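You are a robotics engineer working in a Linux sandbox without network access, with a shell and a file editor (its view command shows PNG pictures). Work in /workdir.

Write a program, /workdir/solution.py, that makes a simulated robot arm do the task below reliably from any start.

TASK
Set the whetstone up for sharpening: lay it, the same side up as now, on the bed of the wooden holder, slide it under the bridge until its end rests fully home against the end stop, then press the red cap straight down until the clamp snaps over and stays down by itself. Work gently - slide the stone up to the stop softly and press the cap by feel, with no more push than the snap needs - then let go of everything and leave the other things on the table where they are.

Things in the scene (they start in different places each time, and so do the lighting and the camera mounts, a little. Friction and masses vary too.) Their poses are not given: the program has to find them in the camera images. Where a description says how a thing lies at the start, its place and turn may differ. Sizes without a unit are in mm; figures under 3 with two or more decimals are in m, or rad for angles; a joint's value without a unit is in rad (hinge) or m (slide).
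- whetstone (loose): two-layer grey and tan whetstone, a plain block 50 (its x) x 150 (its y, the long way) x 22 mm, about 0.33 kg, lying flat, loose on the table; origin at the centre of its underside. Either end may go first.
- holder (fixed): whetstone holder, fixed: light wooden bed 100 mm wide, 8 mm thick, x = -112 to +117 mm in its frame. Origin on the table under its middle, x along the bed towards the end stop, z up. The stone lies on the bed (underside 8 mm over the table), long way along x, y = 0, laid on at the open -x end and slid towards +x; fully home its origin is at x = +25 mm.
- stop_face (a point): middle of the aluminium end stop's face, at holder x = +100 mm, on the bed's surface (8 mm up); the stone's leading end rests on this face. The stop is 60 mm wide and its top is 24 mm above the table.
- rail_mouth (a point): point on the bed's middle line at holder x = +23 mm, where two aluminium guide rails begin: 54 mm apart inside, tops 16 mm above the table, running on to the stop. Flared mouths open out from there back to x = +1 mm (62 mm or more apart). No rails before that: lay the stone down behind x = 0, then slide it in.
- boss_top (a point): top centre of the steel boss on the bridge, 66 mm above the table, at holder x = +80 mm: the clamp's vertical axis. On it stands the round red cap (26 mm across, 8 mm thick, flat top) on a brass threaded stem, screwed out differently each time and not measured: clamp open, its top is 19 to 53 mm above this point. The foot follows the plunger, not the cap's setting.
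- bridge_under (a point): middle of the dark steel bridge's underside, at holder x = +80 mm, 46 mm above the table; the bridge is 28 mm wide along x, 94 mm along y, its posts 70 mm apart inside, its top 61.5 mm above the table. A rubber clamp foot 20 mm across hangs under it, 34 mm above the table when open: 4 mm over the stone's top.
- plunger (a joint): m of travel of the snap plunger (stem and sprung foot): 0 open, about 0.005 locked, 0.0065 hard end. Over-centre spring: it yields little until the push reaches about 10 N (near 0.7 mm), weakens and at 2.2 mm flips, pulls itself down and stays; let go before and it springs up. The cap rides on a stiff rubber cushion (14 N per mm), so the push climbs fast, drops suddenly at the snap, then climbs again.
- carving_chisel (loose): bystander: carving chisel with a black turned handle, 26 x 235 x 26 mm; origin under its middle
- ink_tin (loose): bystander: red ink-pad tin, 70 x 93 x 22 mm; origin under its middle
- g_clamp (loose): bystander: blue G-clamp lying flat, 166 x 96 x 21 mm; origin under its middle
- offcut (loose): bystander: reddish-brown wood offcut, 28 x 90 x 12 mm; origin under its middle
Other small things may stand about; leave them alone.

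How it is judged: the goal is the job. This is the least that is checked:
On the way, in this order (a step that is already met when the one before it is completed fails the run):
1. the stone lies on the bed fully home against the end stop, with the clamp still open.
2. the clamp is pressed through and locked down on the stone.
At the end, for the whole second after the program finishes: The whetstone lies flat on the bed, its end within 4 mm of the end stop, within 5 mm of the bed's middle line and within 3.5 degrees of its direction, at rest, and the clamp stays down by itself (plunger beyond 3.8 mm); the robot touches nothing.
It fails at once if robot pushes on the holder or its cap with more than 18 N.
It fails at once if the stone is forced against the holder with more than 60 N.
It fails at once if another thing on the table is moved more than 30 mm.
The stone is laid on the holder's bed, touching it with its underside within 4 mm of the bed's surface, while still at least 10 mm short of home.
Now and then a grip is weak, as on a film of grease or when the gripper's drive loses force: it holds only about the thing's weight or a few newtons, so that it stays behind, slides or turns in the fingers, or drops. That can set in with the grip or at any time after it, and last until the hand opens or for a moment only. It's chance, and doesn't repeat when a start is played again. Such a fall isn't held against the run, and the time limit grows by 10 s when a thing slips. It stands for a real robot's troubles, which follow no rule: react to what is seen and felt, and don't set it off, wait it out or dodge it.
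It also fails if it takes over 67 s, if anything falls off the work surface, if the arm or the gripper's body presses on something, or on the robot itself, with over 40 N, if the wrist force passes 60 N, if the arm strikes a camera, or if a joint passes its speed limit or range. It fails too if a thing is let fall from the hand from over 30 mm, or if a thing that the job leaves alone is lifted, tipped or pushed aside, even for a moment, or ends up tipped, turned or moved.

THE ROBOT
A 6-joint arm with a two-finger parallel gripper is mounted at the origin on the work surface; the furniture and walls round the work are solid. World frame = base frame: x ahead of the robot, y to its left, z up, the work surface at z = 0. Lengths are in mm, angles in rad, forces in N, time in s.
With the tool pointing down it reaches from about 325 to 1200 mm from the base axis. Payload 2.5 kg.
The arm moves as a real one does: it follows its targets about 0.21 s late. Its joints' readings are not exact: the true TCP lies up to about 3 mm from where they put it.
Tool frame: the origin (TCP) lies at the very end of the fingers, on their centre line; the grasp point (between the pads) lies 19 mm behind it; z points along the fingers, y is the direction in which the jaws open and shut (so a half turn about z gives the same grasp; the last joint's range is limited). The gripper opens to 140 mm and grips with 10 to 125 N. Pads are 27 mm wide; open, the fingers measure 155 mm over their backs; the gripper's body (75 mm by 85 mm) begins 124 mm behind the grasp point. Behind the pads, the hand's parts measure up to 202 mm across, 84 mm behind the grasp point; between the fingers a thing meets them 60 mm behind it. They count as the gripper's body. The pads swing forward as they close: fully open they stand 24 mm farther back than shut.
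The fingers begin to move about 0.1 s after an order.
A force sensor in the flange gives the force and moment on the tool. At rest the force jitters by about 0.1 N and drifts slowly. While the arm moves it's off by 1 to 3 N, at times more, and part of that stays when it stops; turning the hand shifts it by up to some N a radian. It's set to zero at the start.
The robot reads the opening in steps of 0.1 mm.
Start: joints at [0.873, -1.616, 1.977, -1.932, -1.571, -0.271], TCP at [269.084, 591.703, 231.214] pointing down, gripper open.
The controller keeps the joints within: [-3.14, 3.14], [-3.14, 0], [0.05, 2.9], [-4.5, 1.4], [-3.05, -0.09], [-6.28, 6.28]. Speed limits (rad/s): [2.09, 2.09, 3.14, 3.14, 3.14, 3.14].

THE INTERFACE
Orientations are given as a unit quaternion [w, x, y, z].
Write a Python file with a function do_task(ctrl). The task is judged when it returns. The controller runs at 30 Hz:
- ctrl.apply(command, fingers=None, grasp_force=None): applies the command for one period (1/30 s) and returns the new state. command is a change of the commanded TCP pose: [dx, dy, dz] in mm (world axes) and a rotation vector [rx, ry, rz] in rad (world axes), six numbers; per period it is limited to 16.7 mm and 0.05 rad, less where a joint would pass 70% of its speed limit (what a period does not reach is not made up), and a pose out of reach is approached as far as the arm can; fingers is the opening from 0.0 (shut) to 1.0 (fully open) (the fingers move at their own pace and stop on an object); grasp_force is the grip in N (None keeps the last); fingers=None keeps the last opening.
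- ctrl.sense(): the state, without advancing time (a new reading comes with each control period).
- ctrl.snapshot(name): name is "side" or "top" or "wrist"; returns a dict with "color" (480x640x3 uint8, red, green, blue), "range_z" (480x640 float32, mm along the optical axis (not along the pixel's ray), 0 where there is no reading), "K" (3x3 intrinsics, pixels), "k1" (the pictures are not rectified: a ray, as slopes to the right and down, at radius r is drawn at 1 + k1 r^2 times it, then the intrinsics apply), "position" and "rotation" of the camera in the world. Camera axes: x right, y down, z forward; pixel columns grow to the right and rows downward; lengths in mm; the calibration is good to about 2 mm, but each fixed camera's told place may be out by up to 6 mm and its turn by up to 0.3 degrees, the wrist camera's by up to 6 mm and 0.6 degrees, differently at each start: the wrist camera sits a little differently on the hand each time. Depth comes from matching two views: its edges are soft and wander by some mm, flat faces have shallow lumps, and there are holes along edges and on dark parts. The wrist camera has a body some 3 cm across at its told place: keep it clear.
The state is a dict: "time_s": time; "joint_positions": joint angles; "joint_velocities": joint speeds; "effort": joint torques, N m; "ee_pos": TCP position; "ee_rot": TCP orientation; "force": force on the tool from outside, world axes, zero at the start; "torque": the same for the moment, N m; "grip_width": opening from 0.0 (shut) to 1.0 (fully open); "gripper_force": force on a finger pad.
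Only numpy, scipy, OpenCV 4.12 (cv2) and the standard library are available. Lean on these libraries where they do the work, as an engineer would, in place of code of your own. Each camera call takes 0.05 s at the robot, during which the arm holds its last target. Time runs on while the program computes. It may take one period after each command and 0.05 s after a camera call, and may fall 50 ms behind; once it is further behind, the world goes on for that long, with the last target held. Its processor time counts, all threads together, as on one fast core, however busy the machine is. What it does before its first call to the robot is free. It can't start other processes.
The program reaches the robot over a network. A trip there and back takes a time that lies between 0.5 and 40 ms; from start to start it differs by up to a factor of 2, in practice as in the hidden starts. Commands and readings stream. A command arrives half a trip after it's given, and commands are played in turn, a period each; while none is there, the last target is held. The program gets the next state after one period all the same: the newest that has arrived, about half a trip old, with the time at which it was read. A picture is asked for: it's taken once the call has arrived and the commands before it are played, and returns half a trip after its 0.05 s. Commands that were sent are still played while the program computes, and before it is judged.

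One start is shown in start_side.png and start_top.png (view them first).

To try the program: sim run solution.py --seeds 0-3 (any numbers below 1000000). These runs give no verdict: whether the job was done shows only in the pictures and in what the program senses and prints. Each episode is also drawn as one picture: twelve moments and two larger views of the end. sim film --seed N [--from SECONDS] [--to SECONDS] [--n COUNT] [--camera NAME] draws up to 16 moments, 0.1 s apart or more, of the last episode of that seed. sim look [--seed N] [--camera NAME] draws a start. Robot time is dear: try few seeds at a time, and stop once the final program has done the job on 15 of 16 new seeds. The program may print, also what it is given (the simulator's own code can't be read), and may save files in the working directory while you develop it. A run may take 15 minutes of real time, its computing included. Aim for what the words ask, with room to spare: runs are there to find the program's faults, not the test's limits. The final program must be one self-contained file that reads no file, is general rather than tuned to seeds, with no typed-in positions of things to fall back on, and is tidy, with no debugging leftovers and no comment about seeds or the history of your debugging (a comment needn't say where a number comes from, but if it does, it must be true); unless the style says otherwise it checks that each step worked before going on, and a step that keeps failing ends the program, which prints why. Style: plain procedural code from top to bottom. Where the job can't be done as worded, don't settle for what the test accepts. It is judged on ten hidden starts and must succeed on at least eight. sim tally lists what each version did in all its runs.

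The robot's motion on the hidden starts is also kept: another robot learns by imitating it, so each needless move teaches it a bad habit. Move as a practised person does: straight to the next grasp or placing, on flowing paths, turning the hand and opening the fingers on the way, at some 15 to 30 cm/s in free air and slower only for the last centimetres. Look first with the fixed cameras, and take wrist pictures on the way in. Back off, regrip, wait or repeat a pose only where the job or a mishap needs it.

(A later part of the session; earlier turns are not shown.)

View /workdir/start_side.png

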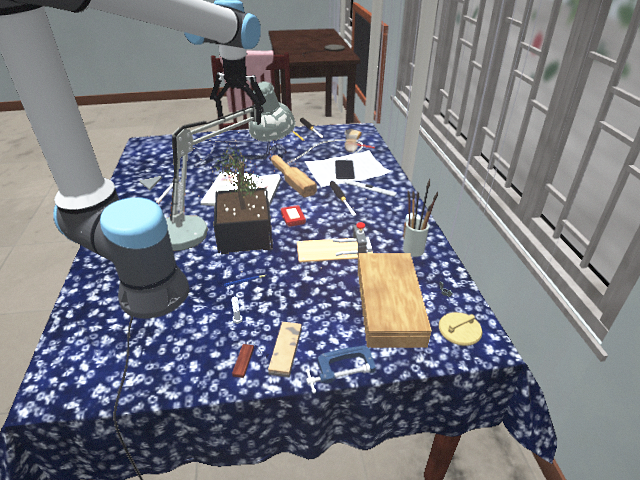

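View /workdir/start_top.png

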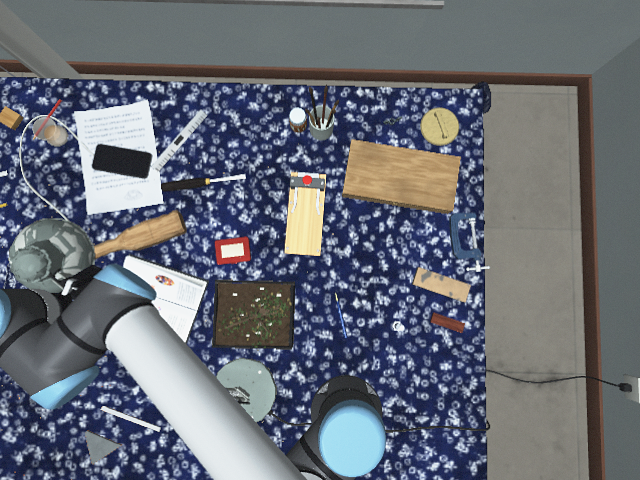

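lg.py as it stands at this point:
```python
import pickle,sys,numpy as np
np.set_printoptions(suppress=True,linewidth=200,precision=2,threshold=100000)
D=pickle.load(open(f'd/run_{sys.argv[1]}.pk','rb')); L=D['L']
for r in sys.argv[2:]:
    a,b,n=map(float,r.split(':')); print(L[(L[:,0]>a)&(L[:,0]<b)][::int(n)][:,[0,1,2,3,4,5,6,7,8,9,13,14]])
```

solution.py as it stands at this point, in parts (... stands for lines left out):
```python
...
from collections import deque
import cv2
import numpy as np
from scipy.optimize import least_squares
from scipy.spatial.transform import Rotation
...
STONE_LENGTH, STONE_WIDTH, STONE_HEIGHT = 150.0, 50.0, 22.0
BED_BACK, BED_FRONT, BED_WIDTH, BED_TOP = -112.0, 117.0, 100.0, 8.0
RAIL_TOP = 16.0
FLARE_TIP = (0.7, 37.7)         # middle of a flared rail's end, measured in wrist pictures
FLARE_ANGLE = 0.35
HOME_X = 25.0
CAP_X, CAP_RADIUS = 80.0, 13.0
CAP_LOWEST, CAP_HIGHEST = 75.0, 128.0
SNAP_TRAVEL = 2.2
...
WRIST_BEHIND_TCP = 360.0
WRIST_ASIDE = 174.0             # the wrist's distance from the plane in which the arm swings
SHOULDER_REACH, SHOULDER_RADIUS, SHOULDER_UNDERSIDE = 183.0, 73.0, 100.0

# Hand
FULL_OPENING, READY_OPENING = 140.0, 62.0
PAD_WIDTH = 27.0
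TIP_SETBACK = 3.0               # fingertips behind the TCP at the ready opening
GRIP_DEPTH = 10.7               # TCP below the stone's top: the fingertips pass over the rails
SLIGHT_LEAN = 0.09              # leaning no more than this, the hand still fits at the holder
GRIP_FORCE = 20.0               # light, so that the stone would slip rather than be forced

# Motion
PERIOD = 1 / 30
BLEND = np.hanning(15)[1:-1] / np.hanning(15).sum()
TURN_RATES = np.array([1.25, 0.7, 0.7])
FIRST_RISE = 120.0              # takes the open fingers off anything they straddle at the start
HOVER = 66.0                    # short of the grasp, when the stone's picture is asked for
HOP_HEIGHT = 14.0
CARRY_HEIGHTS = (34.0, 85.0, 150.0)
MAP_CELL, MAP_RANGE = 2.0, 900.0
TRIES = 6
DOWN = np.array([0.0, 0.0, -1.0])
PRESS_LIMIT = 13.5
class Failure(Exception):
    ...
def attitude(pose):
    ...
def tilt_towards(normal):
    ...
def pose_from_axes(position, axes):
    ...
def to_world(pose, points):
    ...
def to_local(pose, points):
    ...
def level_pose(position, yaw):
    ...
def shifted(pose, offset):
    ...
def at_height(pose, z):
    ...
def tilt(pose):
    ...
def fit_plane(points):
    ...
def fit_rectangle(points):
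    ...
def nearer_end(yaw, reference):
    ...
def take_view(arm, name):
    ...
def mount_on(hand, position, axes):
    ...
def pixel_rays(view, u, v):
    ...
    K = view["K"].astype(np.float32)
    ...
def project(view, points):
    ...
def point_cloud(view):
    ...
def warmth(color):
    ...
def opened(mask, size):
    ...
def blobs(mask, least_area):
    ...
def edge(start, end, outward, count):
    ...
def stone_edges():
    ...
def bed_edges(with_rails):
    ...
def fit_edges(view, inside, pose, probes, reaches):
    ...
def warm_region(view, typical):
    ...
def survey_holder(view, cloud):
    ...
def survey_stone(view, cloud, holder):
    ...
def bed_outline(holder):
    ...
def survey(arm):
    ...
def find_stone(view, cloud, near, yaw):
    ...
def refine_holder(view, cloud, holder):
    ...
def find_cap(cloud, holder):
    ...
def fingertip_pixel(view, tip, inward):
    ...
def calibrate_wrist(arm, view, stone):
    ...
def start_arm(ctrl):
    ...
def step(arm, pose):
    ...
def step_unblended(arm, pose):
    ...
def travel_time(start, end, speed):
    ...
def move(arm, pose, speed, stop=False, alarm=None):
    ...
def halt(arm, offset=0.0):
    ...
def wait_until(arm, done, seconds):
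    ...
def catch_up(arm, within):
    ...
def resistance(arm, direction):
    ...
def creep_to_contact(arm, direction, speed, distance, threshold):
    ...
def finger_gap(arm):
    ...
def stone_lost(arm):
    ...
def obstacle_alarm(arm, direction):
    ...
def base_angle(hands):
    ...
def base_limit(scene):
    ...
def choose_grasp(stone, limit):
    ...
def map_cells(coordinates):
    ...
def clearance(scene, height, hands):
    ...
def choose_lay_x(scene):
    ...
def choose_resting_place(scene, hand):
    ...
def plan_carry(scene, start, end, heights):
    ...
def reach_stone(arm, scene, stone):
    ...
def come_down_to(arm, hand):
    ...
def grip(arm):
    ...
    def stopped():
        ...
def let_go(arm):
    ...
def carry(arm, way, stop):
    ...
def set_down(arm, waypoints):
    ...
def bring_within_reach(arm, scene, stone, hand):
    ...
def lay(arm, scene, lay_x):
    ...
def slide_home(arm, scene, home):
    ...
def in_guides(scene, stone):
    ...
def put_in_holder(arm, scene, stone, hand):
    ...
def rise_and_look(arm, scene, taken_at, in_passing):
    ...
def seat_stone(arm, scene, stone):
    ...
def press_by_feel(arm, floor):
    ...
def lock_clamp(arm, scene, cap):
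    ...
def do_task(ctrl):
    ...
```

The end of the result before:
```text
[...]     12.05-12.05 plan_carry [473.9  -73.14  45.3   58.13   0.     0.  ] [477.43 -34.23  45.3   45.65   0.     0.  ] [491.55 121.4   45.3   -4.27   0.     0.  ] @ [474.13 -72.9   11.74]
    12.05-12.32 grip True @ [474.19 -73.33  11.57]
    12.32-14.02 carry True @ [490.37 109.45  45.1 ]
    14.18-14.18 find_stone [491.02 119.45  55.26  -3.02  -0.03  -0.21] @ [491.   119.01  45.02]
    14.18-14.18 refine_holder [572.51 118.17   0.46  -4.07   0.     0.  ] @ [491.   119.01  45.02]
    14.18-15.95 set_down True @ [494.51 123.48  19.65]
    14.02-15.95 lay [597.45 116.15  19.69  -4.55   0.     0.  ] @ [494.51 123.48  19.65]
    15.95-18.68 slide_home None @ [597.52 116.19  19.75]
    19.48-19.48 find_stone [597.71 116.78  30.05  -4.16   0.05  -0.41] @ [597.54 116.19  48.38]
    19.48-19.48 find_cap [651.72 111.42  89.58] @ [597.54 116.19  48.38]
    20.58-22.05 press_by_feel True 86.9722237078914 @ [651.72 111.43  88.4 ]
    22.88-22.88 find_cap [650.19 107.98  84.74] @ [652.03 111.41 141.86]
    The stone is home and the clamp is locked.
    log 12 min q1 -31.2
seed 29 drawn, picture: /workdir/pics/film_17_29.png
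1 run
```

```bash
cd /workdir; python3 lg.py 12 5.5:7.2:2; python3 lg.py 11 14.7:19.1:3; python3 lg.py 10 5.4:6.7:2;  python3 lg.py 9 11.6:12.7:2
```

```text
[[   5.53  386.32 -186.61   13.25  386.33 -186.55   13.41    7.28   -2.32    3.33   50.17    5.15]
 [   5.59  386.32 -186.61   13.25  386.64 -186.81   13.6    -0.09    0.22    5.28   48.86   20.  ]
 [   5.66  386.32 -186.61   13.27  386.65 -186.82   13.59   -0.86    1.17    6.84   48.86   20.13]
 [   5.72  386.32 -186.61   13.64  386.66 -186.83   13.61   -0.64    1.29    7.14   48.86   20.16]
 [   5.79  386.35 -186.56   15.04  386.42 -186.66   13.42   -0.53   -1.56   -1.54   52.92    0.  ]
 [   5.86  386.84 -185.82   17.68  386.26 -186.56   13.55   -0.37   -1.73   -1.72   53.05    0.  ]
 [   5.92  388.72 -183.01   20.87  386.32 -186.45   14.35   -0.31   -1.19   -1.62   53.05    0.  ]
 [   5.99  392.72 -177.01   23.51  386.63 -185.93   15.95   -0.85   -2.27   -1.51   53.05    0.  ]
 [   6.06  398.84 -167.82   24.91  387.82 -184.2    18.19   -1.11   -1.65   -0.96   53.05    0.  ]
 [   6.12  406.35 -156.56   25.28  390.4  -180.48   20.56   -1.17   -2.58   -1.61   53.05    0.  ]
 [   6.19  414.32 -144.61   25.3   394.7  -174.33   22.51   -0.73   -2.96   -1.13   53.05    0.  ]
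 [   6.26  422.32 -132.61   25.3   400.42 -165.95   23.74   -1.23   -2.8    -1.55   53.05    0.  ]
 [   6.33  430.32 -120.61   25.3   407.21 -156.12   24.57   -0.87   -2.48   -3.93   47.16   20.04]
 [   6.39  438.32 -108.61   25.3   414.46 -145.01   24.79    0.32   -2.65   -4.34   47.03   19.99]
 [   6.46  446.29  -96.65   25.29  422.13 -133.58   24.99   -0.62   -2.44   -4.45   47.03   19.99]
 [   6.53  453.8   -85.39   25.07  429.97 -121.87   25.08   -0.69   -2.02   -3.77   47.03   19.99]
 [   6.59  459.92  -76.21   24.24  437.84 -110.1    25.13   -0.17   -1.33   -4.01   47.03   19.99]
 [   6.66  463.92  -70.21   22.5   445.46  -98.72   25.03   -0.23   -1.07   -4.44   47.03   20.  ]
 [   6.72  465.8   -67.39   20.03  452.26  -88.45   24.56    0.01   -0.28   -3.93   47.03   20.04]
 [   6.79  462.51  -72.61   20.56  458.    -80.61   23.94   -4.26   -5.55   17.24   47.03   22.99]
 [   6.86  455.22  -84.12   24.2   462.46  -76.     23.48   -7.96   -7.84   38.71   47.16   26.27]
 [   6.92  455.22  -84.12   24.2   463.2   -75.92   23.55   -1.08    5.95   36.49   47.16   26.97]
 [   6.99  455.22  -84.12   24.2   461.29  -78.13   23.83    0.18   -1.79   -1.02   51.09    0.  ]
 [   7.06  455.22  -84.12   24.23  457.91  -80.47   23.48   -1.12   -1.84   -1.1    61.7     0.  ]
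 [   7.12  455.22  -84.12   24.73  456.51  -82.16   23.72   -0.59   -1.47   -1.39   61.96    0.  ]
 [   7.19  455.22  -84.12   26.66  455.84  -83.13   23.99   -0.38   -1.8    -1.28   61.96    0.  ]]
[[ 14.72 533.71 154.33  19.55 533.68 154.32  19.89  -0.28  -0.93  -0.1   61.96   0.  ]
 [ 14.82 533.71 154.33  19.55 533.86 154.3   19.81   0.26  -0.75   1.15  48.86  20.45]
 [ 14.98 533.71 154.33  19.56 533.91 154.29  19.79  -2.95  -1.57   7.2   48.86  20.95]
 [ 15.08 533.59 154.34  19.77 533.92 154.3   19.81  -3.34  -1.4    7.29  48.86  20.96]
 [ 15.18 533.26 154.36  20.39 533.87 154.3   19.82  -0.11  -1.3    2.    48.86  20.56]
 [ 15.28 532.93 154.38  21.01 533.53 154.31  19.88   0.24  -1.44  -3.49  48.86  20.12]
 [ 15.38 532.82 154.39  21.23 532.97 154.35  20.15   0.28  -1.26  -3.72  48.86  20.18]
 [ 15.48 532.81 154.39  21.12 532.71 154.38  20.61   0.16  -1.19  -4.    48.86  20.18]
 [ 15.58 532.81 154.39  20.77 532.58 154.38  20.8    0.18  -0.94  -3.9   48.86  20.18]
 [ 15.68 532.81 154.39  20.42 532.55 154.38  20.75   0.26  -1.39  -4.    48.86  20.18]
 [ 15.78 532.81 154.39  20.07 532.5  154.39  20.5    0.6   -1.28  -3.85  48.86  20.19]
 [ 15.88 532.81 154.39  19.72 532.5  154.4   20.2    0.37  -1.38  -3.89  48.86  20.19]
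 [ 15.98 532.81 154.39  19.37 532.51 154.39  19.87  -1.14  -1.77   1.33  48.86  20.6 ]
 [ 16.08 532.63 154.38  19.87 532.79 154.38  19.81  -2.2   -1.16   5.06  48.86  20.93]
 [ 16.18 534.26 154.33  19.87 532.8  154.38  19.86   1.28  -1.59  -0.82  48.86  20.45]
 [ 16.28 539.13 154.18  19.87 533.03 154.37  19.82  -1.5   -1.5    1.97  48.86  20.65]
 [ 16.38 545.79 153.98  19.87 535.05 154.35  19.83  -1.84  -1.39   1.42  48.86  20.64]
 [ 16.48 550.86 153.83  19.87 539.42 154.19  19.83  -1.36  -1.25   0.32  48.86  20.58]
 [ 16.58 553.8  153.74  19.87 544.76 154.03  19.84  -1.37  -0.98  -0.12  48.86  20.53]
 [ 16.68 555.71 153.68  19.87 549.33 153.86  19.84  -0.92  -1.52   0.18  48.86  20.53]
 [ 16.78 556.72 153.65  19.87 552.63 153.74  19.85  -1.05  -1.21   0.55  48.86  20.55]
 [ 16.88 556.95 153.64  19.87 554.8  153.7   19.83  -1.41  -1.18   0.39  48.86  20.56]
 [ 16.98 557.15 153.63  19.87 556.02 153.66  19.83  -1.49  -1.23   1.1   48.86  20.58]
 [ 17.08 557.45 153.62  19.87 556.61 153.64  19.85  -1.33  -0.82   1.32  48.86  20.59]
 [ 17.18 557.75 153.61  19.87 556.98 153.63  19.84  -1.18  -0.86   1.15  48.86  20.59]
 [ 17.28 558.05 153.6   19.87 557.3  153.62  19.83  -1.38  -1.28   0.83  48.86  20.59]
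 [ 17.38 558.35 153.6   19.87 557.63 153.62  19.86  -1.59  -1.22   1.21  48.86  20.59]
 [ 17.48 558.65 153.59  19.87 557.92 153.61  19.85  -1.51  -1.27   1.35  48.86  20.59]
 [ 17.58 558.95 153.58  19.87 558.22 153.59  19.84  -1.52  -1.11   1.09  48.86  20.59]
 [ 17.68 559.25 153.57  19.87 558.51 153.59  19.84  -1.37  -1.     1.59  48.86  20.59]
 [ 17.78 559.55 153.56  19.87 558.82 153.58  19.84  -1.35  -0.96   1.27  48.86  20.59]
 [ 17.88 559.85 153.55  19.87 559.14 153.55  19.85  -1.18  -1.07   1.04  48.86  20.59]
 [ 17.98 560.15 153.54  19.87 559.35 153.56  19.81  -2.09  -1.18   1.15  48.86  20.63]
 [ 18.08 560.45 153.53  19.87 559.6  153.56  19.78  -2.04  -1.16   1.02  48.86  20.63]
 [ 18.18 560.75 153.52  19.87 559.84 153.55  19.74  -2.13  -1.53   0.52  48.86  20.62]
 [ 18.28 561.05 153.51  19.87 560.11 153.55  19.71  -2.15  -1.31   0.37  48.86  20.62]
 [ 18.38 561.35 153.5   19.87 560.4  153.54  19.71  -1.81  -1.65   0.48  48.86  20.62]
 [ 18.48 561.65 153.49  19.87 560.68 153.52  19.69  -1.97  -1.3    0.12  48.86  20.62]
 [ 18.58 561.95 153.48  19.87 560.98 153.51  19.68  -1.94  -1.74  -0.14  48.86  20.61]
 [ 18.68 562.25 153.47  19.87 561.28 153.51  19.69  -2.07  -1.32   0.01  48.86  20.61]
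 [ 18.78 562.55 153.47  19.87 561.58 153.49  19.69  -1.99  -1.44  -0.17  48.86  20.61]
 [ 18.88 562.85 153.46  19.87 561.85 153.49  19.67  -1.88  -1.2   -0.22  48.86  20.61]
 [ 18.98 561.97 153.48  19.67 562.18 153.46  19.67  -2.25  -1.17   0.21  48.86  20.61]
 [ 19.08 561.97 153.48  19.67 562.22 153.48  19.67  -0.04  -1.42  -0.35  51.22   0.  ]]
[[  5.42 465.66 -68.32  11.3  465.86 -68.42  11.54   0.84   1.69   6.2   48.86  20.87]
 [  5.49 465.66 -68.32  11.32 465.88 -68.44  11.53  -0.31   1.87   7.1   48.86  20.9 ]
 [  5.56 465.66 -68.32  11.7  465.91 -68.44  11.54   2.2    0.96   2.11  48.86  20.5 ]
 [  5.62 465.66 -68.32  13.16 465.89 -68.45  11.52   2.53   0.93   1.36  48.86  20.5 ]
 [  5.69 465.66 -68.32  16.25 465.69 -68.34  11.58   1.71   0.92  -2.08  48.86  20.25]
 [  5.76 465.66 -68.32  20.98 465.54 -68.26  12.25   2.11   0.92  -1.96  49.12  14.75]
 [  5.83 465.66 -68.32  26.78 465.49 -68.23  14.01   2.18   0.91  -1.3   49.12  13.85]
 [  5.89 465.62 -68.1   32.81 465.5  -68.24  17.04   2.41   0.63  -1.66  49.12  12.57]
 [  5.96 465.34 -66.66  38.17 465.53 -68.24  21.27   1.73   0.98  -1.23  49.12   7.95]
 [  6.03 464.6  -62.84  42.15 465.63 -68.13  26.34   1.55   0.94  -0.43  25.81   0.  ]
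 [  6.09 463.47 -56.98  44.84 465.57 -67.4   31.56   1.89  -0.2    0.99   1.7    0.  ]
 [  6.16 462.42 -51.56  47.42 465.26 -65.37  36.31   1.5   -0.14   0.73   0.     0.  ]
 [  6.22 461.99 -49.36  51.3  464.6  -61.78  40.23   1.09   0.82   0.14   0.     0.  ]
 [  6.29 462.38 -51.34  57.01 463.71 -57.46  43.6    0.77   1.41   0.18   0.     0.  ]
 [  6.36 463.25 -55.87  63.59 462.92 -54.05  47.13   2.09   1.52  -0.51   0.     0.  ]
 [  6.42 464.12 -60.35  69.3  462.61 -52.82  51.5    1.67   1.4   -1.14   0.     0.  ]
 [  6.49 464.69 -63.31  73.05 462.87 -54.02  56.77   1.94   1.21  -0.53   0.     0.  ]
 [  6.56 464.96 -64.7   74.81 463.49 -56.66  62.24   0.94   0.97  -0.19   0.     0.  ]
 [  6.62 465.03 -65.07  75.27 464.16 -59.57  67.07   1.94   0.55   0.28   0.     0.  ]
 [  6.69 465.03 -65.09  75.3  464.65 -61.89  70.62   1.72   0.53   1.26   0.     0.  ]]
[[ 11.62 529.78 228.21  20.09 528.6  228.1   20.01  -0.85   0.14  -0.55  48.86  20.47]
 [ 11.68 529.98 228.22  20.09 529.02 228.15  20.    -0.86   0.03  -0.79  48.86  20.47]
 [ 11.75 530.18 228.24  20.09 529.34 228.17  20.01  -0.62   0.    -0.67  48.86  20.47]
 [ 11.82 530.38 228.26  20.09 529.58 228.21  20.01  -0.84   0.32  -0.9   48.86  20.47]
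 [ 11.88 530.58 228.28  20.09 529.83 228.24  20.04  -0.49   0.32  -0.74  48.86  20.47]
 [ 11.95 530.78 228.3   20.09 530.02 228.26  20.02  -0.73   0.3   -0.66  48.86  20.47]
 [ 12.02 530.98 228.32  20.09 530.23 228.27  20.03  -0.85   0.34  -0.86  48.86  20.47]
 [ 12.08 531.17 228.34  20.09 530.41 228.28  20.01  -0.64   0.33  -0.9   48.86  20.47]
 [ 12.15 531.37 228.36  20.09 530.62 228.32  20.03  -0.7    0.59  -0.97  48.86  20.47]
 [ 12.22 531.57 228.38  20.09 530.8  228.32  20.    -0.87   0.29  -1.15  48.86  20.47]
 [ 12.28 531.77 228.4   20.09 531.02 228.36  20.01  -0.86   0.16  -1.32  48.86  20.47]
 [ 12.35 531.97 228.42  20.09 531.2  228.36  20.    -0.7   -0.11  -1.24  48.86  20.47]
 [ 12.42 532.17 228.44  20.09 531.41 228.39  20.01  -0.85   0.25  -0.57  48.86  20.47]
 [ 12.48 532.37 228.46  20.09 531.6  228.4   20.    -1.49   0.3   -0.59  48.86  20.47]
 [ 12.55 532.57 228.47  20.09 531.65 228.42  19.94  -3.39   0.09  -0.1   48.86  20.54]
 [ 12.62 531.65 228.42  19.94 531.67 228.43  19.86  -5.55  -0.3    1.86  48.86  20.68]
 [ 12.68 531.65 228.42  19.94 531.65 228.45  19.83  -4.84  -0.4    3.    48.86  20.76]]
```

```bash
cd /workdir; sed -i 's/^GRIP_FORCE = 20.0/GRIP_FORCE = 16.0/' solution.py; cat solution.py wrap.py > dbg.py;  cat dbg.py inj.py > dbgi.py
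echo carry 1 40 10 > inj.txt; sim run dbgi.py --seeds 12
echo carry 1 50 10 > inj.txt; sim run dbgi.py --seeds 24
(cat dbg.py; echo "_bl=base_limit
def base_limit(sc): return _bl(sc)+0.13") > dbgl.py; sim run dbgl.py --seeds 32
```

```text
seed 12: ran (26.16 s)
  peaks (forces smoothed over 0.04 s; joint_speed as a share of its limit): {'wrist_N': 14.02, 'joint_speed': 0.33}
  printed:
    0.00-0.00 survey . [463.66 -62.75  22.   -96.09   0.     0.  ] @ [269.07 591.71 231.21]
    Something stands behind the bed: laying the stone with its end at x = 19.
    0.00-0.00 base_limit -0.5395195716269696 @ [269.07 591.71 231.21]
    0.00-0.00 choose_grasp [463.66 -62.75  11.3  -96.09   0.     0.  ] @ [269.07 591.71 231.21]
    3.86-3.86 find_stone [468.3  -72.26  28.21 -96.39  -0.24  -0.53] @ [462.1  -55.63 137.71]
    3.86-3.86 calibrate_wrist [465.66 -68.32  22.   -96.39   0.     0.  ] @ [462.1  -55.63 137.71]
    3.86-3.86 base_limit -0.5511238369764508 @ [462.1  -55.63 137.71]
    3.86-3.86 choose_grasp [465.66 -68.32  11.3  -96.39   0.     0.  ] @ [462.1  -55.63 137.71]
    5.19-5.19 plan_carry [465.66 -68.32  45.3  -96.39   0.     0.  ] [457.33 -25.22  45.3  -79.01   0.     0.  ] [424.  147.2  45.3  -9.5   0.    0. ] @ [465.6  -68.31  12.01]
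    5.19-5.46 grip True @ [465.83 -68.42  11.5 ]
    5.46-6.66 carry False @ [464.42 -60.81  69.01]
    7.83-7.83 find_stone [459.76 -67.65  22.11 -96.5    0.03   0.23] @ [465.31 -65.26 118.88]
    7.83-7.83 find_cap None @ [465.31 -65.26 118.88]
    The stone is not home: gripping it anew.
    7.83-7.83 choose_grasp [459.76 -67.65  11.41 -96.5    0.     0.  ] @ [465.31 -65.26 118.88]
    9.53-9.53 plan_carry [459.76 -67.65  45.3  -96.5    0.     0.  ] [464.44 -26.66  45.3  -79.1    0.     0.  ] [424.  147.2  45.3  -9.5   0.    0. ] @ [459.72 -67.65  12.13]
    9.53-9.79 grip True @ [459.97 -67.76  11.64]
    9.79-10.99 carry False @ [460.82 -60.53  69.02]
    12.16-12.16 find_stone [459.42 -67.37  22.11 -96.52   0.04   0.  ] @ [460.37 -64.72 118.86]
    12.16-12.16 find_cap None @ [460.37 -64.72 118.86]
    The stone is not home: gripping it anew.
    12.16-12.16 choose_grasp [459.42 -67.37  11.41 -96.52   0.     0.  ] @ [460.37 -64.72 118.86]
    13.86-13.86 plan_carry [459.42 -67.37  45.3  -96.52   0.     0.  ] [464.17 -26.44  45.3  -79.11   0.     0.  ] [424.  147.2  45.3  -9.5   0.    0. ] @ [459.36 -67.36  12.12]
    13.86-14.12 grip True @ [459.64 -67.47  11.65]
    14.12-16.16 carry True @ [426.39 136.8   45.11]
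    16.32-16.32 find_stone [424.36 145.46  55.34 -10.41  -0.1    0.07] @ [424.3  145.07  45.1 ]
    16.32-16.32 refine_holder [478.3  138.35  -0.15  -9.52   0.     0.  ] @ [424.3  145.07  45.1 ]
    16.32-17.93 set_down True @ [422.89 147.54  19.75]
    16.16-17.93 lay [502.82 134.16  19.79  -9.37   0.     0.  ] @ [422.89 147.54  19.75]
    17.93-20.49 slide_home None @ [503.11 134.1   19.77]
    21.49-21.49 find_stone [503.3  133.57  30.06  -9.51  -0.38   0.07] @ [503.35 134.07  73.32]
    21.49-21.49 find_cap [556.9  125.57 114.48] @ [503.35 134.07  73.32]
    22.55-23.95 press_by_feel True 112.1218979663854 @ [556.92 125.56 113.61]
    24.78-24.78 find_cap [558.19 124.69 109.75] @ [557.25 125.52 166.19]
    The stone is home and the clamp is locked.
    log 13 min q1 -30.4
seed 12 drawn, picture: /workdir/pics/film_18_12.png
1 run
seed 24: ran (31.07 s)
  peaks (forces smoothed over 0.04 s; joint_speed as a share of its limit): {'wrist_N': 13.79, 'joint_speed': 0.36}
  printed:
    0.00-0.00 survey . [417.13 -42.44  22.   -80.23   0.     0.  ] @ [269.08 591.7  231.21]
    Something stands behind the bed: laying the stone with its end at x = 13.
    0.00-0.00 base_limit -0.557035774126023 @ [269.08 591.7  231.21]
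    0.00-0.00 choose_grasp [417.13 -42.44  11.3  -80.23   0.     0.  ] @ [269.08 591.7  231.21]
    3.83-3.83 find_stone [429.53 -56.86  23.06 -80.53  -0.43  -0.44] @ [416.31 -36.61 138.3 ]
    3.83-3.83 calibrate_wrist [422.13 -51.24  22.   -80.53   0.     0.  ] @ [416.31 -36.61 138.3 ]
    3.83-3.83 base_limit -0.5653435477825273 @ [416.31 -36.61 138.3 ]
    3.83-3.83 choose_grasp [422.13 -51.24  11.3  -80.53   0.     0.  ] @ [416.31 -36.61 138.3 ]
    5.16-5.16 plan_carry [422.13 -51.24  45.3  -80.53   0.     0.  ] [468.35 145.94  45.3  -26.94   0.     0.  ] [424.05 249.79  45.3    1.92   0.     0.  ] @ [422.08 -51.21  12.03]
    5.16-5.42 grip True @ [422.31 -51.34  11.51]
    5.42-8.19 carry False @ [424.34 249.58  67.62]
    9.29-9.29 find_stone [457.58 169.2   26.94 -20.11   5.28   0.26] @ [424.42 249.58 108.43]
    9.29-9.29 find_cap None @ [424.42 249.58 108.43]
    The stone is not home: gripping it anew.
    9.29-9.29 choose_grasp [457.53 170.19  16.29 -20.11   5.28   0.26] @ [424.42 249.58 108.43]
    11.32-11.32 plan_carry [457.53 170.19  45.3  -20.11   5.28   0.26] [457.81 198.45  45.3  -12.4    3.43   0.17] [424.05 249.79  45.3    1.92   0.     0.  ] @ [457.46 170.11  16.99]
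    11.32-11.59 grip True @ [457.77 170.16  16.51]
    11.59-12.86 carry False @ [455.69 186.93  70.14]
    13.96-13.96 find_stone [457.7  167.77  26.53 -19.55   5.49   0.23] @ [457.4  181.31 108.43]
    13.96-13.96 find_cap [567.16 257.17 103.41] @ [457.4  181.31 108.43]
    The stone is not home: gripping it anew.
    13.96-13.96 choose_grasp [457.66 168.79  15.88 -19.55   5.49   0.23] @ [457.4  181.31 108.43]
    15.56-15.56 plan_carry [457.66 168.79  45.3  -19.55   5.49   0.23] [457.89 197.55  45.3  -12.04   3.57   0.15] [424.05 249.79  45.3    1.92   0.     0.  ] @ [457.59 168.73  16.59]
    15.56-15.82 grip True @ [457.81 168.78  16.07]
    15.82-17.09 carry False @ [455.77 185.8   70.11]
    18.19-18.19 find_stone [458.46 169.46  26.61 -18.73   5.64   0.24] @ [457.5  180.1  108.42]
    18.19-18.19 find_cap [566.69 256.95 103.42] @ [457.5  180.1  108.42]
    The stone is not home: gripping it anew.
    18.19-18.19 choose_grasp [458.42 170.52  15.96 -18.73   5.64   0.24] @ [457.5  180.1  108.42]
    19.79-19.79 plan_carry [458.42 170.52  45.3  -18.73   5.64   0.24] [458.38 198.66  45.3  -11.5    3.67   0.16] [424.05 249.79  45.3    1.92   0.     0.  ] @ [458.34 170.44  16.67]
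    19.79-20.06 grip True @ [458.57 170.5   16.14]
    20.06-21.19 carry True @ [430.38 239.69  44.92]
    21.36-21.36 find_stone [424.85 248.4   55.06   1.16   0.28   0.04] @ [425.06 247.73  45.  ]
    21.36-21.36 refine_holder [487.68 254.77  -0.33   1.82   0.     0.  ] @ [425.06 247.73  45.  ]
    21.36-22.93 set_down True @ [425.5  252.38  19.76]
    21.19-22.93 lay [512.67 255.21  19.8    2.11   0.     0.  ] @ [425.5  252.38  19.76]
    22.93-25.49 slide_home None @ [512.69 255.2   19.78]
    26.39-26.39 find_stone [513.6  255.57  29.9    2.08  -0.11   0.02] @ [512.86 255.23  60.15]
    26.39-26.39 find_cap [567.43 256.91 103.77] @ [512.86 255.23  60.15]
    27.49-28.86 press_by_feel True 101.65009611489948 @ [567.42 256.91 103.1 ]
    29.69-29.69 find_cap [567.68 256.91  99.2 ] @ [567.73 256.99 155.53]
    The stone is home and the clamp is locked.
    log 14 min q1 -31.1
seed 24 drawn, picture: /workdir/pics/film_19_24.png
1 run
seed 32: ran (21.6 s)
  peaks (forces smoothed over 0.04 s; joint_speed as a share of its limit): {'wrist_N': 12.79, 'joint_speed': 0.38}
  printed:
    0.00-0.00 survey . [ 397.8  -165.02   22.    -67.76    0.      0.  ] @ [269.07 591.7  231.22]
    0.00-0.00 base_limit -0.5546440968772925 @ [269.07 591.7  231.22]
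    0.00-0.00 choose_grasp [ 397.8  -165.02   14.23  -67.76  -36.6   -13.42] @ [269.07 591.7  231.22]
    3.95-3.95 find_stone [ 401.13 -175.77   28.85  -67.92   -0.12   -0.75] @ [373.16 -90.08 113.21]
    3.95-3.95 calibrate_wrist [ 398.14 -179.02   22.    -67.92    0.      0.  ] @ [373.16 -90.08 113.21]
    3.95-3.95 base_limit -0.5434031232573668 @ [373.16 -90.08 113.21]
    3.95-3.95 choose_grasp [ 398.14 -179.02   14.3   -67.92  -38.78  -11.1 ] @ [373.16 -90.08 113.21]
    5.32-5.32 plan_carry [ 398.14 -179.02   25.3   -67.92  -38.78  -11.1 ] [ 416.14 -145.02   25.3   -67.92  -38.78  -11.1 ] [488.14  -9.02  25.3  -67.92 -38.78 -11.1 ] @ [ 397.97 -178.42   15.  ]
    5.32-5.58 grip True @ [ 398.24 -179.08   14.54]
    5.58-6.62 carry True @ [446.66 -88.26  24.47]
    6.62-7.65 set_down True @ [487.98  -9.02  14.75]
    8.85-8.85 find_stone [488.02  -9.94  21.18 -67.98   0.15   0.04] @ [487.81  -9.36  13.49]
    8.85-8.85 calibrate_wrist [488.07  -9.89  22.   -67.98   0.     0.  ] @ [487.81  -9.36  13.49]
    8.85-8.85 choose_grasp [488.07  -9.89  11.3  -67.98   0.     0.  ] @ [487.81  -9.36  13.49]
    9.42-9.42 plan_carry [488.07  -9.89  45.3  -67.98   0.     0.  ] [492.92  25.57  45.3  -55.01   0.     0.  ] [512.31 167.39  45.3   -3.1    0.     0.  ] @ [488.18  -9.87  12.09]
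    9.42-9.68 grip True @ [488.36  -9.98  11.56]
    9.68-11.38 carry True @ [510.73 156.43  45.13]
    11.55-11.55 find_stone [511.91 164.92  55.08  -3.87  -0.13   0.22] @ [511.72 165.16  45.04]
    11.55-11.55 refine_holder [591.51 164.87  -0.2   -3.06   0.     0.  ] @ [511.72 165.16  45.04]
    11.55-13.15 set_down True @ [513.22 169.45  19.72]
    11.38-13.15 lay [616.28 163.97  19.75  -3.07   0.     0.  ] @ [513.22 169.45  19.72]
    13.15-16.08 slide_home None @ [617.02 163.92  19.8 ]
    17.02-17.02 find_stone [618.03 163.11  30.08  -3.08  -0.39   0.01] @ [617.15 163.93  66.09]
    17.02-17.02 find_cap [671.84 160.05 107.95] @ [617.15 163.93  66.09]
    18.07-19.41 press_by_feel True 106.10830208146398 @ [671.84 160.06 107.59]
    20.24-20.24 find_cap [671.47 159.98 103.62] @ [672.15 160.07 160.33]
    The stone is home and the clamp is locked.
    log 15 min q1 -23.4
seed 32 drawn, picture: /workdir/pics/film_20_32.png
1 run
```

```bash
cd /workdir; python3 lg.py 13 5.2:6.1:1 9.6:10.45:1 13.95:14.8:2; python3 lg.py 14 11.4:12.4:1 15.7:16.6:2 19.9:20.9:2
```

```text
[[  5.22 465.66 -68.32  11.3  465.59 -68.29  11.79   1.56   0.81   0.13  61.96   0.  ]
 [  5.26 465.66 -68.32  11.3  465.62 -68.3   11.65   1.96   0.94   0.2   61.96   0.  ]
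 [  5.29 465.66 -68.32  11.3  465.64 -68.33  11.55   1.88   1.06   0.5   61.96   0.  ]
 [  5.33 465.66 -68.32  11.3  465.64 -68.32  11.47   1.62   0.99   0.19  59.74   0.  ]
 [  5.36 465.66 -68.32  11.3  465.65 -68.31  11.42   1.84   1.17   0.34  52.14   0.  ]
 [  5.39 465.66 -68.32  11.3  465.85 -68.41  11.53  -0.27   1.77   1.63  49.12  16.61]
 [  5.42 465.66 -68.32  11.3  465.82 -68.41  11.51   0.83   1.65   5.78  49.12  16.91]
 [  5.46 465.66 -68.32  11.3  465.83 -68.42  11.5    0.28   2.06   6.03  49.12  16.89]
 [  5.49 465.66 -68.32  11.32 465.84 -68.42  11.5   -0.38   1.81   6.66  49.12  16.93]
 [  5.53 465.66 -68.32  11.43 465.86 -68.42  11.51   0.21   2.18   6.44  49.12  16.95]
 [  5.56 465.66 -68.32  11.7  465.87 -68.42  11.51   2.24   0.89   1.68  49.12  16.52]
 [  5.59 465.66 -68.32  12.25 465.87 -68.43  11.49   2.21   0.83   2.24  49.12  16.6 ]
 [  5.62 465.66 -68.32  13.16 465.86 -68.43  11.49   2.47   0.91   0.93  49.12  16.53]
 [  5.66 465.66 -68.32  14.48 465.81 -68.4   11.52   2.04   0.75  -0.74  49.12  16.39]
 [  5.69 465.66 -68.32  16.25 465.66 -68.32  11.57   1.77   0.91  -1.76  49.12  16.33]
 [  5.72 465.66 -68.32  18.43 465.59 -68.29  11.81   1.73   1.15  -1.35  49.12  16.25]
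 [  5.76 465.66 -68.32  20.98 465.54 -68.27  12.25   2.12   0.9   -2.07  49.12  16.09]
 [  5.79 465.66 -68.32  23.79 465.53 -68.24  12.99   1.99   1.11  -1.63  49.12  16.02]
 [  5.83 465.66 -68.32  26.78 465.48 -68.22  14.     2.12   0.95  -1.46  48.99  16.01]
 [  5.86 465.65 -68.28  29.82 465.5  -68.23  15.39   2.13   0.59  -1.72  48.99  16.01]
 [  5.89 465.62 -68.1   32.81 465.48 -68.23  17.03   2.42   0.63  -1.96  48.86  16.01]
 [  5.92 465.52 -67.62  35.62 465.51 -68.25  19.02   2.39   1.32  -1.59  48.86  16.  ]
 [  5.96 465.34 -66.66  38.17 465.51 -68.22  21.25   1.98   0.95  -1.9   48.34  15.89]
 [  5.99 465.03 -65.09  40.35 465.72 -68.25  23.81   1.57   0.71  -0.71  37.2    0.  ]
 [  6.03 464.6  -62.84  42.15 465.69 -68.16  26.38   1.56   0.94  -0.45  23.71   0.  ]
 [  6.06 464.06 -60.04  43.6  465.63 -67.89  28.97   1.78   0.58   0.35  10.22   0.  ]
 [  6.09 463.47 -56.98  44.84 465.58 -67.4   31.57   1.9   -0.19   0.94   1.18   0.  ]]
[[  9.62 459.76 -67.65  11.41 459.73 -67.66  11.66   1.9    0.98   0.59  61.96   0.  ]
 [  9.66 459.76 -67.65  11.41 459.74 -67.64  11.58   1.89   0.47   0.35  59.74   0.  ]
 [  9.69 459.76 -67.65  11.41 459.76 -67.65  11.53   1.64   0.63   0.13  52.14   0.  ]
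 [  9.72 459.76 -67.65  11.41 459.97 -67.75  11.65   0.13   1.23   2.29  49.12  16.97]
 [  9.76 459.76 -67.65  11.41 459.96 -67.75  11.63   0.59   1.6    5.99  49.12  17.21]
 [  9.79 459.76 -67.65  11.41 459.97 -67.76  11.64   0.23   1.92   5.79  49.12  17.19]
 [  9.82 459.76 -67.65  11.43 459.98 -67.76  11.64   0.25   1.74   6.49  49.12  17.24]
 [  9.86 459.76 -67.65  11.53 459.98 -67.76  11.63  -0.23   1.72   7.14  49.12  17.26]
 [  9.89 459.76 -67.65  11.81 459.99 -67.76  11.64   0.12   2.14   6.7   49.12  17.27]
 [  9.93 459.76 -67.65  12.35 459.96 -67.76  11.62   2.14   0.5    1.86  48.99  16.92]
 [  9.96 459.76 -67.65  13.26 459.98 -67.77  11.63   2.38   0.74   0.98  48.99  16.84]
 [  9.99 459.76 -67.65  14.58 459.89 -67.72  11.62   1.94   0.93  -0.51  49.52   9.19]
 [ 10.03 459.76 -67.65  16.34 459.78 -67.67  11.69   2.28   0.64  -0.25  49.52   7.67]
 [ 10.06 459.76 -67.65  18.52 459.71 -67.62  11.93   2.2    0.14  -0.63  49.65   7.25]
 [ 10.09 459.76 -67.65  21.05 459.72 -67.62  12.42   2.29   0.58  -1.22  49.65   7.08]
 [ 10.12 459.76 -67.65  23.86 459.7  -67.62  13.15   2.43   0.77  -1.26  49.65   6.96]
 [ 10.16 459.76 -67.65  26.83 459.69 -67.61  14.17   2.51   1.25  -1.12  49.65   6.77]
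 [ 10.19 459.76 -67.61  29.87 459.65 -67.6   15.5    2.42   0.58  -1.04  49.65   6.5 ]
 [ 10.22 459.78 -67.44  32.85 459.66 -67.61  17.19   2.49   0.95  -1.39  49.65   6.12]
 [ 10.26 459.83 -66.98  35.65 459.68 -67.62  19.16   2.13   1.22  -1.31  49.52   5.46]
 [ 10.29 459.94 -66.07  38.19 459.67 -67.59  21.38   2.2    0.6   -1.61  49.52   3.39]
 [ 10.32 460.11 -64.57  40.37 459.73 -67.55  23.82   2.65   0.63  -0.53  39.82   0.  ]
 [ 10.36 460.35 -62.43  42.16 459.79 -67.46  26.4    1.59   0.68   0.02  26.33   0.  ]
 [ 10.39 460.66 -59.78  43.6  459.86 -67.24  29.02   1.8    0.82   0.18  12.84   0.  ]
 [ 10.43 460.99 -56.86  44.84 459.94 -66.78  31.58   1.35   0.37   0.03   1.83   0.  ]]
[[ 13.96 459.42 -67.37  11.41 459.39 -67.36  11.65   1.65   1.06   0.41  61.96   0.  ]
 [ 14.03 459.42 -67.37  11.41 459.41 -67.38  11.54   1.87   0.77   0.49  52.14   0.  ]
 [ 14.09 459.42 -67.37  11.41 459.62 -67.49  11.65   0.74   1.88   5.82  49.12  17.23]
 [ 14.16 459.42 -67.37  11.44 459.63 -67.49  11.63   0.31   2.16   6.84  49.12  17.26]
 [ 14.22 459.42 -67.37  11.82 459.63 -67.49  11.64   0.34   2.22   6.76  49.12  17.29]
 [ 14.29 459.42 -67.37  13.26 459.62 -67.48  11.64   1.36   1.64   4.5   48.99  17.09]
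 [ 14.36 459.42 -67.37  16.34 459.45 -67.37  11.72   1.49   0.86  -2.44  48.99  16.59]
 [ 14.43 459.42 -67.37  21.06 459.2  -67.25  12.3    1.69   0.87  -2.88  48.99  16.59]
 [ 14.49 459.42 -67.37  26.84 459.12 -67.2   14.02   1.36   0.72  -2.87  48.99  16.59]
 [ 14.56 459.44 -67.16  32.85 459.08 -67.2   17.01   2.37   1.24  -3.45  48.99  16.59]
 [ 14.62 459.6  -65.8   38.19 459.14 -67.21  21.23   1.63   1.18  -3.46  48.99  16.59]
 [ 14.69 460.03 -62.1   42.13 459.22 -67.06  26.23   1.64   1.07  -3.04  48.99  16.59]
 [ 14.76 460.79 -55.56  44.35 459.4  -66.38  31.41   2.05   0.11  -2.76  48.99  16.59]]
[[ 11.43 457.53 170.19  16.29 457.51 170.16  16.54   1.68   1.07   0.31  61.96   0.  ]
 [ 11.46 457.53 170.19  16.29 457.51 170.17  16.46   1.59   1.61   0.29  59.74   0.  ]
 [ 11.49 457.53 170.19  16.29 457.52 170.17  16.41   0.28   2.23   3.7   52.14   1.77]
 [ 11.53 457.53 170.19  16.29 457.73 170.18  16.53   3.11  -0.78   4.26  48.99  18.06]
 [ 11.56 457.53 170.19  16.29 457.78 170.17  16.53   0.92   1.01   4.46  48.99  18.13]
 [ 11.59 457.53 170.19  16.29 457.77 170.16  16.51   0.79   1.03   4.93  48.99  18.15]
 [ 11.62 457.53 170.19  16.31 457.79 170.17  16.51   0.55   1.01   4.87  48.99  18.17]
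 [ 11.66 457.53 170.19  16.42 457.77 170.17  16.5    0.52   0.6    5.12  48.99  18.18]
 [ 11.69 457.53 170.19  16.71 457.77 170.17  16.49   0.39   0.85   5.41  48.99  18.19]
 [ 11.72 457.53 170.19  17.28 457.75 170.18  16.48   2.34   1.53   1.73  48.99  17.94]
 [ 11.76 457.53 170.19  18.22 457.77 170.19  16.49   2.72   1.35   1.38  48.99  17.91]
 [ 11.79 457.53 170.19  19.6  457.72 170.2   16.53   2.55   0.54  -0.23  48.99  17.8 ]
 [ 11.82 457.53 170.19  21.45 457.61 170.19  16.62   2.63   1.07  -1.13  48.99  17.72]
 [ 11.86 457.53 170.19  23.72 457.5  170.19  16.84   2.37   1.54  -1.22  48.99  17.62]
 [ 11.89 457.53 170.19  26.38 457.44 170.2   17.33   2.16   1.27  -1.14  48.99  17.43]
 [ 11.93 457.53 170.24  29.29 457.37 170.19  18.05   1.81   0.97  -1.31  48.99  17.13]
 [ 11.96 457.54 170.48  32.3  457.29 170.19  19.09   1.25   0.52  -1.25  48.99  16.71]
 [ 11.99 457.54 171.11  35.21 457.26 170.15  20.48   1.18   0.45  -2.06  48.99  16.1 ]
 [ 12.03 457.55 172.36  37.86 457.22 170.15  22.2    1.41   0.29  -2.73  48.86  16.  ]
 [ 12.06 457.55 174.42  40.14 457.26 170.19  24.24   1.    -0.29  -1.98  48.73  15.98]
 [ 12.09 457.45 177.4   41.98 457.29 170.35  26.52   1.82   4.93   2.81  47.16  12.74]
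 [ 12.12 457.14 181.32  43.37 457.52 170.78  29.06   1.53   0.75  -0.92  33.8    0.  ]
 [ 12.16 456.55 186.01  44.33 457.58 171.45  31.52   1.64   0.44  -0.43  20.3    0.  ]
 [ 12.19 455.65 191.12  45.   457.64 172.55  33.93   1.72   0.03  -0.48   6.81   0.  ]
 [ 12.22 454.51 196.15  45.56 457.61 174.21  36.13   1.48   0.28   0.4    0.66   0.  ]
 [ 12.26 453.24 200.58  46.2  457.51 176.5   38.11   2.17   0.8    0.12   0.     0.  ]
 [ 12.29 452.02 203.96  47.1  457.27 179.39  39.83   1.64   1.36   0.23   0.     0.  ]
 [ 12.32 451.   206.    48.39 456.85 182.81  41.29   1.67   1.24   0.46   0.     0.  ]
 [ 12.36 450.34 206.6   50.1  456.21 186.55  42.53   1.39   1.28  -0.07   0.     0.  ]
 [ 12.39 450.12 205.9   52.22 455.4  190.36  43.64   0.84   2.01   0.04   0.     0.  ]]
[[ 15.72 457.66 168.79  15.88 457.64 168.78  15.99   1.91   1.48   0.09  52.14   0.  ]
 [ 15.79 457.66 168.79  15.88 457.81 168.78  16.08   0.21   0.8    4.97  49.12  17.14]
 [ 15.86 457.66 168.79  15.9  457.82 168.77  16.06  -0.42   0.66   5.89  49.12  17.2 ]
 [ 15.93 457.66 168.79  16.31 457.83 168.77  16.07  -0.24   0.91   6.01  49.12  17.22]
 [ 15.99 457.66 168.79  17.84 457.81 168.79  16.05   2.28   1.59   1.53  49.12  16.91]
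 [ 16.06 457.66 168.79  21.11 457.66 168.8   16.18   2.06   1.34  -0.6   49.39  10.11]
 [ 16.12 457.66 168.79  26.11 457.54 168.8   16.92   1.48   0.74  -0.75  49.52   8.83]
 [ 16.19 457.66 169.09  32.11 457.46 168.76  18.76   1.85   0.17  -1.83  49.52   8.43]
 [ 16.26 457.68 171.    37.76 457.42 168.75  21.93   1.06   0.48  -1.24  49.52   7.57]
 [ 16.32 457.56 176.13  41.94 457.47 168.94  26.3    0.96  -0.84  -1.18  49.39   1.8 ]
 [ 16.39 456.65 184.89  44.32 457.66 170.04  31.3    1.65   0.67   0.33  24.24   0.  ]
 [ 16.46 454.59 195.21  45.56 457.73 172.88  36.     2.52   0.09   0.57   1.31   0.  ]
 [ 16.52 452.09 203.16  47.1  457.38 178.16  39.75   1.23   0.     1.11   0.     0.  ]
 [ 16.59 450.41 205.84  50.1  456.32 185.45  42.5    1.59   0.33   0.48   0.     0.  ]]
[[ 19.93 458.42 170.52  15.96 458.39 170.5   16.13   1.65   1.15   0.5   59.74   0.  ]
 [ 19.99 458.42 170.52  15.96 458.55 170.47  16.16   0.97   1.13   4.84  49.12  16.92]
 [ 20.06 458.42 170.52  15.96 458.57 170.5   16.14   0.09   1.01   5.22  49.12  16.96]
 [ 20.12 458.42 170.52  16.09 458.6  170.5   16.15  -0.36   0.62   5.83  49.12  17.  ]
 [ 20.19 458.42 170.52  16.96 458.6  170.49  16.15  -0.16   1.1    5.62  49.12  17.01]
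 [ 20.26 458.42 170.52  19.31 458.58 170.49  16.22   1.52   0.79   1.71  49.12  16.7 ]
 [ 20.32 458.42 170.52  23.48 458.29 170.51  16.49   1.85   1.3   -3.46  49.12  16.3 ]
 [ 20.39 458.42 170.57  29.11 458.03 170.52  17.61   1.69   1.11  -4.25  49.12  16.3 ]
 [ 20.46 458.42 171.43  35.09 457.94 170.52  20.06   1.72   1.61  -4.42  49.12  16.3 ]
 [ 20.52 458.38 174.73  40.08 457.95 170.59  23.87   2.16   1.17  -4.    49.12  16.3 ]
 [ 20.59 457.91 181.6   43.34 458.07 171.08  28.64   1.7    0.67  -4.19  49.12  16.31]
 [ 20.66 456.1  191.73  44.87 458.14 172.85  33.53   1.76   0.05  -2.89  49.12  16.31]
 [ 20.73 452.28 203.58  45.28 458.02 176.82  37.8    2.41  -0.19  -2.69  49.12  16.32]
 [ 20.79 446.44 215.53  45.3  457.18 183.37  40.95   1.95  -0.02  -2.83  49.12  16.32]
 [ 20.86 439.43 226.83  45.3  455.02 192.21  42.88   2.05  -0.1   -4.32  49.12  16.33]]
```

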